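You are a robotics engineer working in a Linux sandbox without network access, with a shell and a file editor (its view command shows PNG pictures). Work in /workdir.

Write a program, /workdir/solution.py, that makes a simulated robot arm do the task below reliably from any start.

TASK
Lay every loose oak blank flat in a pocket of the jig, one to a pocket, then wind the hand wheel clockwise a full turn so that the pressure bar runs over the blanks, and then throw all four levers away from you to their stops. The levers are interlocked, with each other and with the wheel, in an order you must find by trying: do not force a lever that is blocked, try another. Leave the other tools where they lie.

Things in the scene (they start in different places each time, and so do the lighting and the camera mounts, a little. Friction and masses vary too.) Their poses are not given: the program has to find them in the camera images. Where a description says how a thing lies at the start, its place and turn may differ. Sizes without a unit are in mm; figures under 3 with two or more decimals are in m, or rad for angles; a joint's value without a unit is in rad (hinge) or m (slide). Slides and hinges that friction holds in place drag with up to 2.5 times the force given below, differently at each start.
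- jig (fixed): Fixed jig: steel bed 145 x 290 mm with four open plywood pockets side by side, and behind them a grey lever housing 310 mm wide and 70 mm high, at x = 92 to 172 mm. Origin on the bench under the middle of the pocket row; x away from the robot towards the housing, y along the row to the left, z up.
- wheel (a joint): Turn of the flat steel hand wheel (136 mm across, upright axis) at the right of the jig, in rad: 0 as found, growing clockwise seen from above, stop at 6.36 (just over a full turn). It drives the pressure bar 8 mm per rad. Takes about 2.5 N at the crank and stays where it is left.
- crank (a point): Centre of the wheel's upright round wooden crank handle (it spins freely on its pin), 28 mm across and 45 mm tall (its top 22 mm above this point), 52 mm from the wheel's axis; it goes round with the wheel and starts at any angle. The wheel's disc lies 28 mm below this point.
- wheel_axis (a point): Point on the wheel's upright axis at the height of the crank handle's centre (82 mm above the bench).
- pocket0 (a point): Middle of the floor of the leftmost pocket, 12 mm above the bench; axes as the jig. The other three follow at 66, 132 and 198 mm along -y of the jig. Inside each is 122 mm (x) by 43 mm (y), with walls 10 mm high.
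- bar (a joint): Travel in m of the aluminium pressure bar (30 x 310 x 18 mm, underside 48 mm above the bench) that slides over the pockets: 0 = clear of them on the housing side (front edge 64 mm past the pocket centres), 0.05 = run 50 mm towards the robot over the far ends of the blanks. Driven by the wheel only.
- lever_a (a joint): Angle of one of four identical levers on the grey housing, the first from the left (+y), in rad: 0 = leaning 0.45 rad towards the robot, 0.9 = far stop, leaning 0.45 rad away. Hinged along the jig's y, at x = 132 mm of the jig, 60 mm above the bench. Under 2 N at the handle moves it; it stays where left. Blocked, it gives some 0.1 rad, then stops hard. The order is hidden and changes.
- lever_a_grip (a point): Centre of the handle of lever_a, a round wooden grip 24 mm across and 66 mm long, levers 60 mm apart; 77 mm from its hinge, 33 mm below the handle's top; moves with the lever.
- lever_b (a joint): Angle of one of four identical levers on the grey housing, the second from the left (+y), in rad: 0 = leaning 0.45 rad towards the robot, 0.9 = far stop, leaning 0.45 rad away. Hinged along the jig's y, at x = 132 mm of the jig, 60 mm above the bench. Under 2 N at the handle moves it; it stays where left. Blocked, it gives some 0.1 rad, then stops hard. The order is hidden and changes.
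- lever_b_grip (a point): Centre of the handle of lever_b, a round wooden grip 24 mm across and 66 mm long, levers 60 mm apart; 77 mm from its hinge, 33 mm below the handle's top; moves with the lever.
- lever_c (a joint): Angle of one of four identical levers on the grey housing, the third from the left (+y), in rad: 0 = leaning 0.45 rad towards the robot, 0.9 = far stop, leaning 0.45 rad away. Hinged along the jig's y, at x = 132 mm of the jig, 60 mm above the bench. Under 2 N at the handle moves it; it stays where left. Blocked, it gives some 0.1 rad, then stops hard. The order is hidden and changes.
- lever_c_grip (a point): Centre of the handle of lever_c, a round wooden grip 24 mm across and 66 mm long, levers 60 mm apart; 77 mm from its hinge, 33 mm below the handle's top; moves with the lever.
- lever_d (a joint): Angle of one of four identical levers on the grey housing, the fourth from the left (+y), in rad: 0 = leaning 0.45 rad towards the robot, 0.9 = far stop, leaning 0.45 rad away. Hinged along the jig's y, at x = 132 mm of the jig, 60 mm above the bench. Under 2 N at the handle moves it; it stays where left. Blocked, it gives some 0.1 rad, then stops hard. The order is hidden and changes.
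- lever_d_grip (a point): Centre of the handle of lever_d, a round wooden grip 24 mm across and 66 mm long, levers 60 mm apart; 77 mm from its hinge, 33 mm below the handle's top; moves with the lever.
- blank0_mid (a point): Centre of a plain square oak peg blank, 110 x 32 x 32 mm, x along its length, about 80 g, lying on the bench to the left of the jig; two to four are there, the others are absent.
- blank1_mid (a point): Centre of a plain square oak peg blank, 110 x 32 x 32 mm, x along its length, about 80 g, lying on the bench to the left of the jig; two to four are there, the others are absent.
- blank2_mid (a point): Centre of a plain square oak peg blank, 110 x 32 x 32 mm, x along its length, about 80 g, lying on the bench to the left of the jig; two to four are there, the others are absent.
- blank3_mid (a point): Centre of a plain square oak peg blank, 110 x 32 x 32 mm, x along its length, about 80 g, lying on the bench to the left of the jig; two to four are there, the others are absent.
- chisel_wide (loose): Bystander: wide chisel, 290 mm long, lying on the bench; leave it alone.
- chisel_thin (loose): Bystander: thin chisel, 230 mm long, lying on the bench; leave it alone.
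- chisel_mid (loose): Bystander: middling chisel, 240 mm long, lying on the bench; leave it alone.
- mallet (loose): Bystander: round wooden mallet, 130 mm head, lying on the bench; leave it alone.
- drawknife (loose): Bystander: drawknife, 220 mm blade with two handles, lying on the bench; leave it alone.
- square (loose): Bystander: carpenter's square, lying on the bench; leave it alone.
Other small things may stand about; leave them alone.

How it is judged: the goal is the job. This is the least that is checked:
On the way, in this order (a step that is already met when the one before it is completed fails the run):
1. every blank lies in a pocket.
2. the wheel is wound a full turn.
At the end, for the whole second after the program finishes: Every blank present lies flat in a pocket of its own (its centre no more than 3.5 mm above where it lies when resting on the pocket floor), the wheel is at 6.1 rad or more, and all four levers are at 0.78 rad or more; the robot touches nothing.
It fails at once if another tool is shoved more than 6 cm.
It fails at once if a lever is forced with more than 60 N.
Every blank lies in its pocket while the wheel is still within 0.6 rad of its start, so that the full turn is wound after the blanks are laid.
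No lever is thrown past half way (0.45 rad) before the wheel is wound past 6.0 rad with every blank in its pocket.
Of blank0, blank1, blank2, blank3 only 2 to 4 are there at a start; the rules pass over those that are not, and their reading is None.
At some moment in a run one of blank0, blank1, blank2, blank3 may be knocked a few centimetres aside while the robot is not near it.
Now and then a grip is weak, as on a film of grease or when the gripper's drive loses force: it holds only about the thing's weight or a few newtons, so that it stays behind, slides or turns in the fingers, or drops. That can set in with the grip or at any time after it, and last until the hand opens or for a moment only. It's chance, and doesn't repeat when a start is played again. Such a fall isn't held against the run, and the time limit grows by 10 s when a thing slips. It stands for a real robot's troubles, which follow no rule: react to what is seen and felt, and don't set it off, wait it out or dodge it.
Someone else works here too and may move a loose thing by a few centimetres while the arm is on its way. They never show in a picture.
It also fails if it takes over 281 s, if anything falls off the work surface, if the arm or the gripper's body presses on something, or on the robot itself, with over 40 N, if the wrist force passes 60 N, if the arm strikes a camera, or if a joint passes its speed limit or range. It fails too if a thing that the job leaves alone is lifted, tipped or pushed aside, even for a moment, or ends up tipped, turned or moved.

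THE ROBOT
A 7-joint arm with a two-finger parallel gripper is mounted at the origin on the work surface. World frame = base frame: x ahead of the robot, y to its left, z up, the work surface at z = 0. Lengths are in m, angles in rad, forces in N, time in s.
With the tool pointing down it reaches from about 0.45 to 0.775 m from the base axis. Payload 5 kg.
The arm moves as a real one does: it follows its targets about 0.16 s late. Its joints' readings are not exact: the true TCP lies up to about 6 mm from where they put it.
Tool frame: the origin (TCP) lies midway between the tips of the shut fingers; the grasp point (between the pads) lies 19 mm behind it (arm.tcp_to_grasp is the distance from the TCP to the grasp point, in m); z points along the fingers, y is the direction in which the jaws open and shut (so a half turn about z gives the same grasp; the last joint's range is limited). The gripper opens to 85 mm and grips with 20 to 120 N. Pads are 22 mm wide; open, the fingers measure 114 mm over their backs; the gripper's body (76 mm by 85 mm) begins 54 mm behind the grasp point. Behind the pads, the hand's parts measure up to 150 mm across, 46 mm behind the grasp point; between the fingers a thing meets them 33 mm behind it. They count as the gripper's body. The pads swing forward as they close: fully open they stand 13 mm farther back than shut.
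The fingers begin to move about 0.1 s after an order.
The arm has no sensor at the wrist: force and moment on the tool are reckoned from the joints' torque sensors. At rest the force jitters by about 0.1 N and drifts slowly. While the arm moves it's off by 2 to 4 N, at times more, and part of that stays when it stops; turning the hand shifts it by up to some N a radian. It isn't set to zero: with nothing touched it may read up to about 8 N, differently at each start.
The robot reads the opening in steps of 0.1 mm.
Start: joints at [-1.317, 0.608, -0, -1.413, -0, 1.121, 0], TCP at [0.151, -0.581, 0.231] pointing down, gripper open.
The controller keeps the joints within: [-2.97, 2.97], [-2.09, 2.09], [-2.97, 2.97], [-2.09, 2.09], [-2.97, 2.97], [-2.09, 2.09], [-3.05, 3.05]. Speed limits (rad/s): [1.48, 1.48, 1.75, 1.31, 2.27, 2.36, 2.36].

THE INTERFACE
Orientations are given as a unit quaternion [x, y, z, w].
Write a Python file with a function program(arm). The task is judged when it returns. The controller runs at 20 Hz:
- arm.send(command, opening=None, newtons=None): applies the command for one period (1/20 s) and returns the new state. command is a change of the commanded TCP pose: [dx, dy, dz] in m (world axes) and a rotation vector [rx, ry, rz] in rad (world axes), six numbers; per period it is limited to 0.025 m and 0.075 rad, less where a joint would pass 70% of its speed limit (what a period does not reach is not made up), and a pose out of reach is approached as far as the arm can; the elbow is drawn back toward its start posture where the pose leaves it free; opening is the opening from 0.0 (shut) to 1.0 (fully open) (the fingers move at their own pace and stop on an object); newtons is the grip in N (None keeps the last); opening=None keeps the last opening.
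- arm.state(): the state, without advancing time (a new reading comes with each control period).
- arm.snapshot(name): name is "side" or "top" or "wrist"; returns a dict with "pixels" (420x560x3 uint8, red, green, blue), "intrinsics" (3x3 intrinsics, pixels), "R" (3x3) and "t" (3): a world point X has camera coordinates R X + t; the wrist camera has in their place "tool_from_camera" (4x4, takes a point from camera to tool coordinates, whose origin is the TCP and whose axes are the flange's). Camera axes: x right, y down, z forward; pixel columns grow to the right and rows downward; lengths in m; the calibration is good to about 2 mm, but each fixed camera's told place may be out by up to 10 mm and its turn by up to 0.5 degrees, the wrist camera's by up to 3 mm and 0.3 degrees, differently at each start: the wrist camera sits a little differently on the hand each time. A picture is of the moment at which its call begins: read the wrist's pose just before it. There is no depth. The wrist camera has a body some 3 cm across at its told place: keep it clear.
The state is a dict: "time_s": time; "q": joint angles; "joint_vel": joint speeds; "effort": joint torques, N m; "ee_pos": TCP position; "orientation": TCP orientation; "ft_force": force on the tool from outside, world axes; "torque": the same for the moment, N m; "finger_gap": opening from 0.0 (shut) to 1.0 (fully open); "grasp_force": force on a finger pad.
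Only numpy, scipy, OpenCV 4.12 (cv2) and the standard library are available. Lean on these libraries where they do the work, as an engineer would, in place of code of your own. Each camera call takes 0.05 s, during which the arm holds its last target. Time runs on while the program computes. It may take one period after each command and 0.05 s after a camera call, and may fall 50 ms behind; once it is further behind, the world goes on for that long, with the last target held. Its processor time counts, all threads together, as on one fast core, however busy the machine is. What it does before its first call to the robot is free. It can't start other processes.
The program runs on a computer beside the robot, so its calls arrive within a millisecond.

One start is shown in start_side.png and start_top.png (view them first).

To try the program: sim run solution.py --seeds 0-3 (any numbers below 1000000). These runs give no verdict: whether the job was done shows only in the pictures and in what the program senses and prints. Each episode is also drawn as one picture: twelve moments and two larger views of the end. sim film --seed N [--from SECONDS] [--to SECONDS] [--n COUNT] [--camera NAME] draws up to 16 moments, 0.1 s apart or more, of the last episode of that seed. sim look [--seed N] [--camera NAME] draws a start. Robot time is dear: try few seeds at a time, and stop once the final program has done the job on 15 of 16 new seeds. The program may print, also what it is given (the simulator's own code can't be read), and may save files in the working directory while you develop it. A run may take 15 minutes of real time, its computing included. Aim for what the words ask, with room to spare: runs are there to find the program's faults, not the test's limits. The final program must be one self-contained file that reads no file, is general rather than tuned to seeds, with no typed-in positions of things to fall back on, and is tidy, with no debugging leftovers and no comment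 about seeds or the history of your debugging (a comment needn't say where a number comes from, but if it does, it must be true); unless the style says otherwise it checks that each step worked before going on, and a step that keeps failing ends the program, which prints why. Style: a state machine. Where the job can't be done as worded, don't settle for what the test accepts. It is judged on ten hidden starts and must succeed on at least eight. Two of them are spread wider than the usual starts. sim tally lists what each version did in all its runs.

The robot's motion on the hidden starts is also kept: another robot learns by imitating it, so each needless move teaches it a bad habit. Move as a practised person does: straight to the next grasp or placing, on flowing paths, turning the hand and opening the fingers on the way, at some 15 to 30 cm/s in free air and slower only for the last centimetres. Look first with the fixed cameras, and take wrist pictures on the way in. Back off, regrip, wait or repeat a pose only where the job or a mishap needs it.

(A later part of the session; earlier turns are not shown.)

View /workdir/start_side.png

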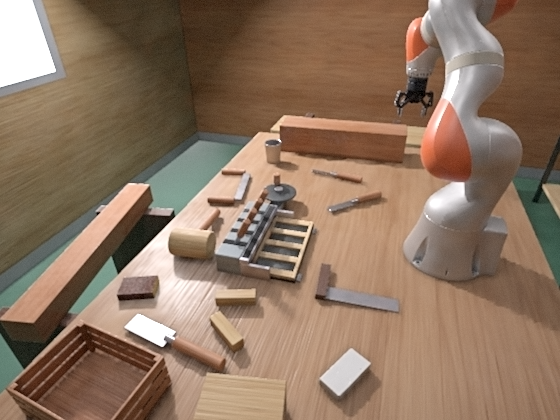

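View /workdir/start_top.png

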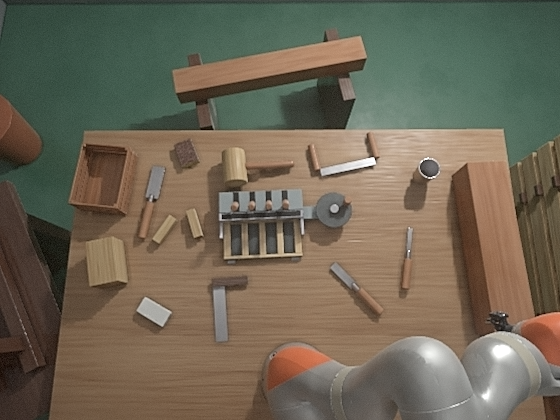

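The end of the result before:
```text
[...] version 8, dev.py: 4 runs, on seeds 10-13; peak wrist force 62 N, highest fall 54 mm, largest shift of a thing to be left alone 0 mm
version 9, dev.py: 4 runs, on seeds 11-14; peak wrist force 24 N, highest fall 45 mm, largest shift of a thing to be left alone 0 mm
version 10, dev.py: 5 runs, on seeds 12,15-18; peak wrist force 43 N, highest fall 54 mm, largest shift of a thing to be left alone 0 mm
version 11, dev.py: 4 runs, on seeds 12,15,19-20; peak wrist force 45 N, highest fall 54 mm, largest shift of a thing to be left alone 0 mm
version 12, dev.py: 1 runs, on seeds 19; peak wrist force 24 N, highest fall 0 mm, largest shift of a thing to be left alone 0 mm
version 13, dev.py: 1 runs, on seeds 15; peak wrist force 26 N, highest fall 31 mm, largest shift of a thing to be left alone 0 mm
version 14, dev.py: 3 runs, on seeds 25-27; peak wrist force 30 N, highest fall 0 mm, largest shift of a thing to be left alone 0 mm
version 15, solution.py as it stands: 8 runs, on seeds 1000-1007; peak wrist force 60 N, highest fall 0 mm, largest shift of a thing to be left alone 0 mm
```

```bash
cd /workdir && sed -n '830,892p' solution.py; sim film --seed 1002 --from 22.5 --to 27.1 --n 12 --camera wrist; sim film --seed 1002 --from 24.5 --to 27.1 --n 4 --camera side; sim film --seed 1002 --from 24.5 --to 27.1 --n 4 --camera top; cat rec.py
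```

```text
            return None
        if blank[2] > on_walls:  # a tilted blank looks wider, hence higher, than it is
            _, y, _ = to_local(guess, view.at_level(blank, guess[2])[:3])
            return view.at_level(np.r_[to_world(guess, [0, y, 0]), blank[3]], on_walls - 0.003)
        return view.at_level(blank, max(bench, blank[2]))

    def sight_blank(self, levels, half):
        """Update the next blank from a wrist picture; tells whether it was seen."""
        view, expected = self.hand.look(), self.loose[0]
        oak = self.oak if to_local(self.jig, expected[:3])[1] < GATE_Y else None
        found = distinct([match for z in levels
                          for match in find_blanks(view, at_height(expected, z), half, FINE, oak)])
        for guess, score in sorted(found, key=lambda match: apart(match[0], expected) - match[1]):
            if score < SURE - 0.12 * (apart(guess, expected) < 0.015):
                continue
            if any(apart(guess, other) < 0.025 for other in self.other_blanks()):
                continue
            blank = self.measure_blank(view, guess, oak)
            if blank is not None:
                self.loose[0], self.clutter = blank, np.empty((0, 3))
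                if self.on_bench(blank):
                    self.oak = float(np.median(redness(top_colours(view, guess))))
                    self.clutter = find_clutter(view, blank)
                return True
        return False

    def track_waiting_blanks(self):
        """Follow, with the top camera, a blank that was knocked aside while it waited."""
        seen = self.blanks_on_bench(self.look_from_top())
        strays = [pose for pose in seen if all(apart(pose, b) > 0.015 for b in self.loose[1:])]
        for index, blank in enumerate(self.loose[1:], 1):
            near = [pose for pose in strays if apart(pose, blank) < 0.15]
            near += [pose for pose in seen if apart(pose, blank) <= 0.015]
            self.loose[index] = min(near, key=lambda pose: apart(pose, blank), default=blank)
            strays = [pose for pose in strays if pose is not self.loose[index]]

    def bar_is_out(self):
        """Whether the top camera shows the bar over the pockets, as after a full turn."""
        level = self.jig + [0, 0, BAR_TOP_Z, 0]
        bar = patch(self.look_from_top(), level, [BAR_OUT_X], np.linspace(0, 0.13, 14))
        return woodiness(bar).mean() < 0.2

    def sight_crank(self):
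        """Update the wheel's axis and angle from a wrist picture; tells whether that worked."""
        seen = fit_wheel(self.hand.look(), np.r_[self.axis[:2], self.jig[2]])
        if seen is None:
            return False
        self.axis, bearing = seen
        if not self.winding_begun:
            self.crank_start = bearing
            return True
        self.wound = (self.crank_start - bearing + 0.1) % (2 * np.pi) - 0.1
        if self.wound < 0.3 and (self.stop_felt or self.bar_is_out()):
            self.wound += 2 * np.pi
        return True

    def over_crank(self, height, radius=CRANK_THROW):
        """Hand pose over the crank, with the last joint clear of its limit all the way round."""
        yaw = azimuth(self.axis) + np.clip(self.lay_yaw - azimuth(self.axis), -2.8, 2.8)
        return np.r_[self.axis + radius * heading(self.crank_start - self.wound) + [0, 0, height], yaw]

    # States

picture: /workdir/pics/part_2_1002.png
picture: /workdir/pics/part_3_1002.png
picture: /workdir/pics/part_4_1002.png


# ---- development recorder
import pickle as _pk
np.set_printoptions(precision=1,suppress=True,linewidth=150)
class _Arm:
    def __init__(s,a): s.a=a; s.log=[]; s.name='init'; s.key=None; s.hook=None; s.job=None
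    def state(s): return s.a.state()
    def send(s,c,o=None,n=None):
        if s.hook: o=s.hook(s,o)
        st=s.a.send(c,o,n); s.log.append((s.name,c,o,st)); return st
    def snapshot(s,n):
        p=s.a.snapshot(n)
        if n=='top' and s.key is None: s.key=int(abs(p['t'][0]+p['t'][1])*1e7)
        return p
_HOOK=None
def program(arm):
    a=_Arm(arm); calls=[]; out=[]; G=globals(); a.hook=_HOOK
    def spy(n):
        f=G.setdefault('_o_'+n,G[n])
        def g(v,*x):
            r=f(v,*x); calls.append((a.name,arm.state()['time_s'],n,v,x,r)); return r
        G[n]=g
    for n in('fit_jig','find_blanks','fit_blank','fit_wheel'): spy(n)
    job=Job(a); a.job=job
    def wrapst(n):
        f=getattr(job,n)
        def g():
            a.name=n; t=arm.state()['time_s']; r=f(); x=''
            if n=='inspect':
                b=[c for c in calls if c[2]=='fit_blank'][-1][5]
                x=None if b is None else to_local(job.seat(job.pocket),b[:3])*1000
            if n in('cross_jig','lay'): x=job.jig*1000
            if n in('wind','leave_crank'): x=round(job.wound,3)
            if n=='try_lever': x=to_local(job.jig,job.hand.position)[:2]*1000
            out.append(f'{n}@{t:.1f} {x}'); return r
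        g.__name__=n; setattr(job,n,g)
    for n in 'survey cross_jig pick lay inspect search search_widely pass_pockets take_crank wind leave_crank try_lever withdraw'.split(): wrapst(n)
    try: job.run()
    finally:
        end={n:arm.snapshot(n) for n in('top','side','wrist')}
        print('KEY',a.key,'filled',job.filled,'maxq7 %.4f maxq4 %.3f'%tuple(np.abs([l[3]['q'] for l in a.log]).max(0)[[6,3]])); print(' | '.join(out))
        for c in calls:
            c[3].rgb=c[3].rgb.astype(np.uint8); c[3].usable=c[3].usable.astype(np.uint8)
        _pk.dump(dict(log=a.log,calls=[(*c[:3],{k:c[3].__dict__[k] for k in('rgb','usable','matrix','offset','eye')},*c[4:]) for c in calls],end=end,jig=job.jig,axis=job.axis,err=job.top_error),open(f'data/run_{a.key}.pkl','wb'))
```

View /workdir/pics/part_2_1002.png

View /workdir/pics/part_3_1002.png

View /workdir/pics/part_4_1002.png

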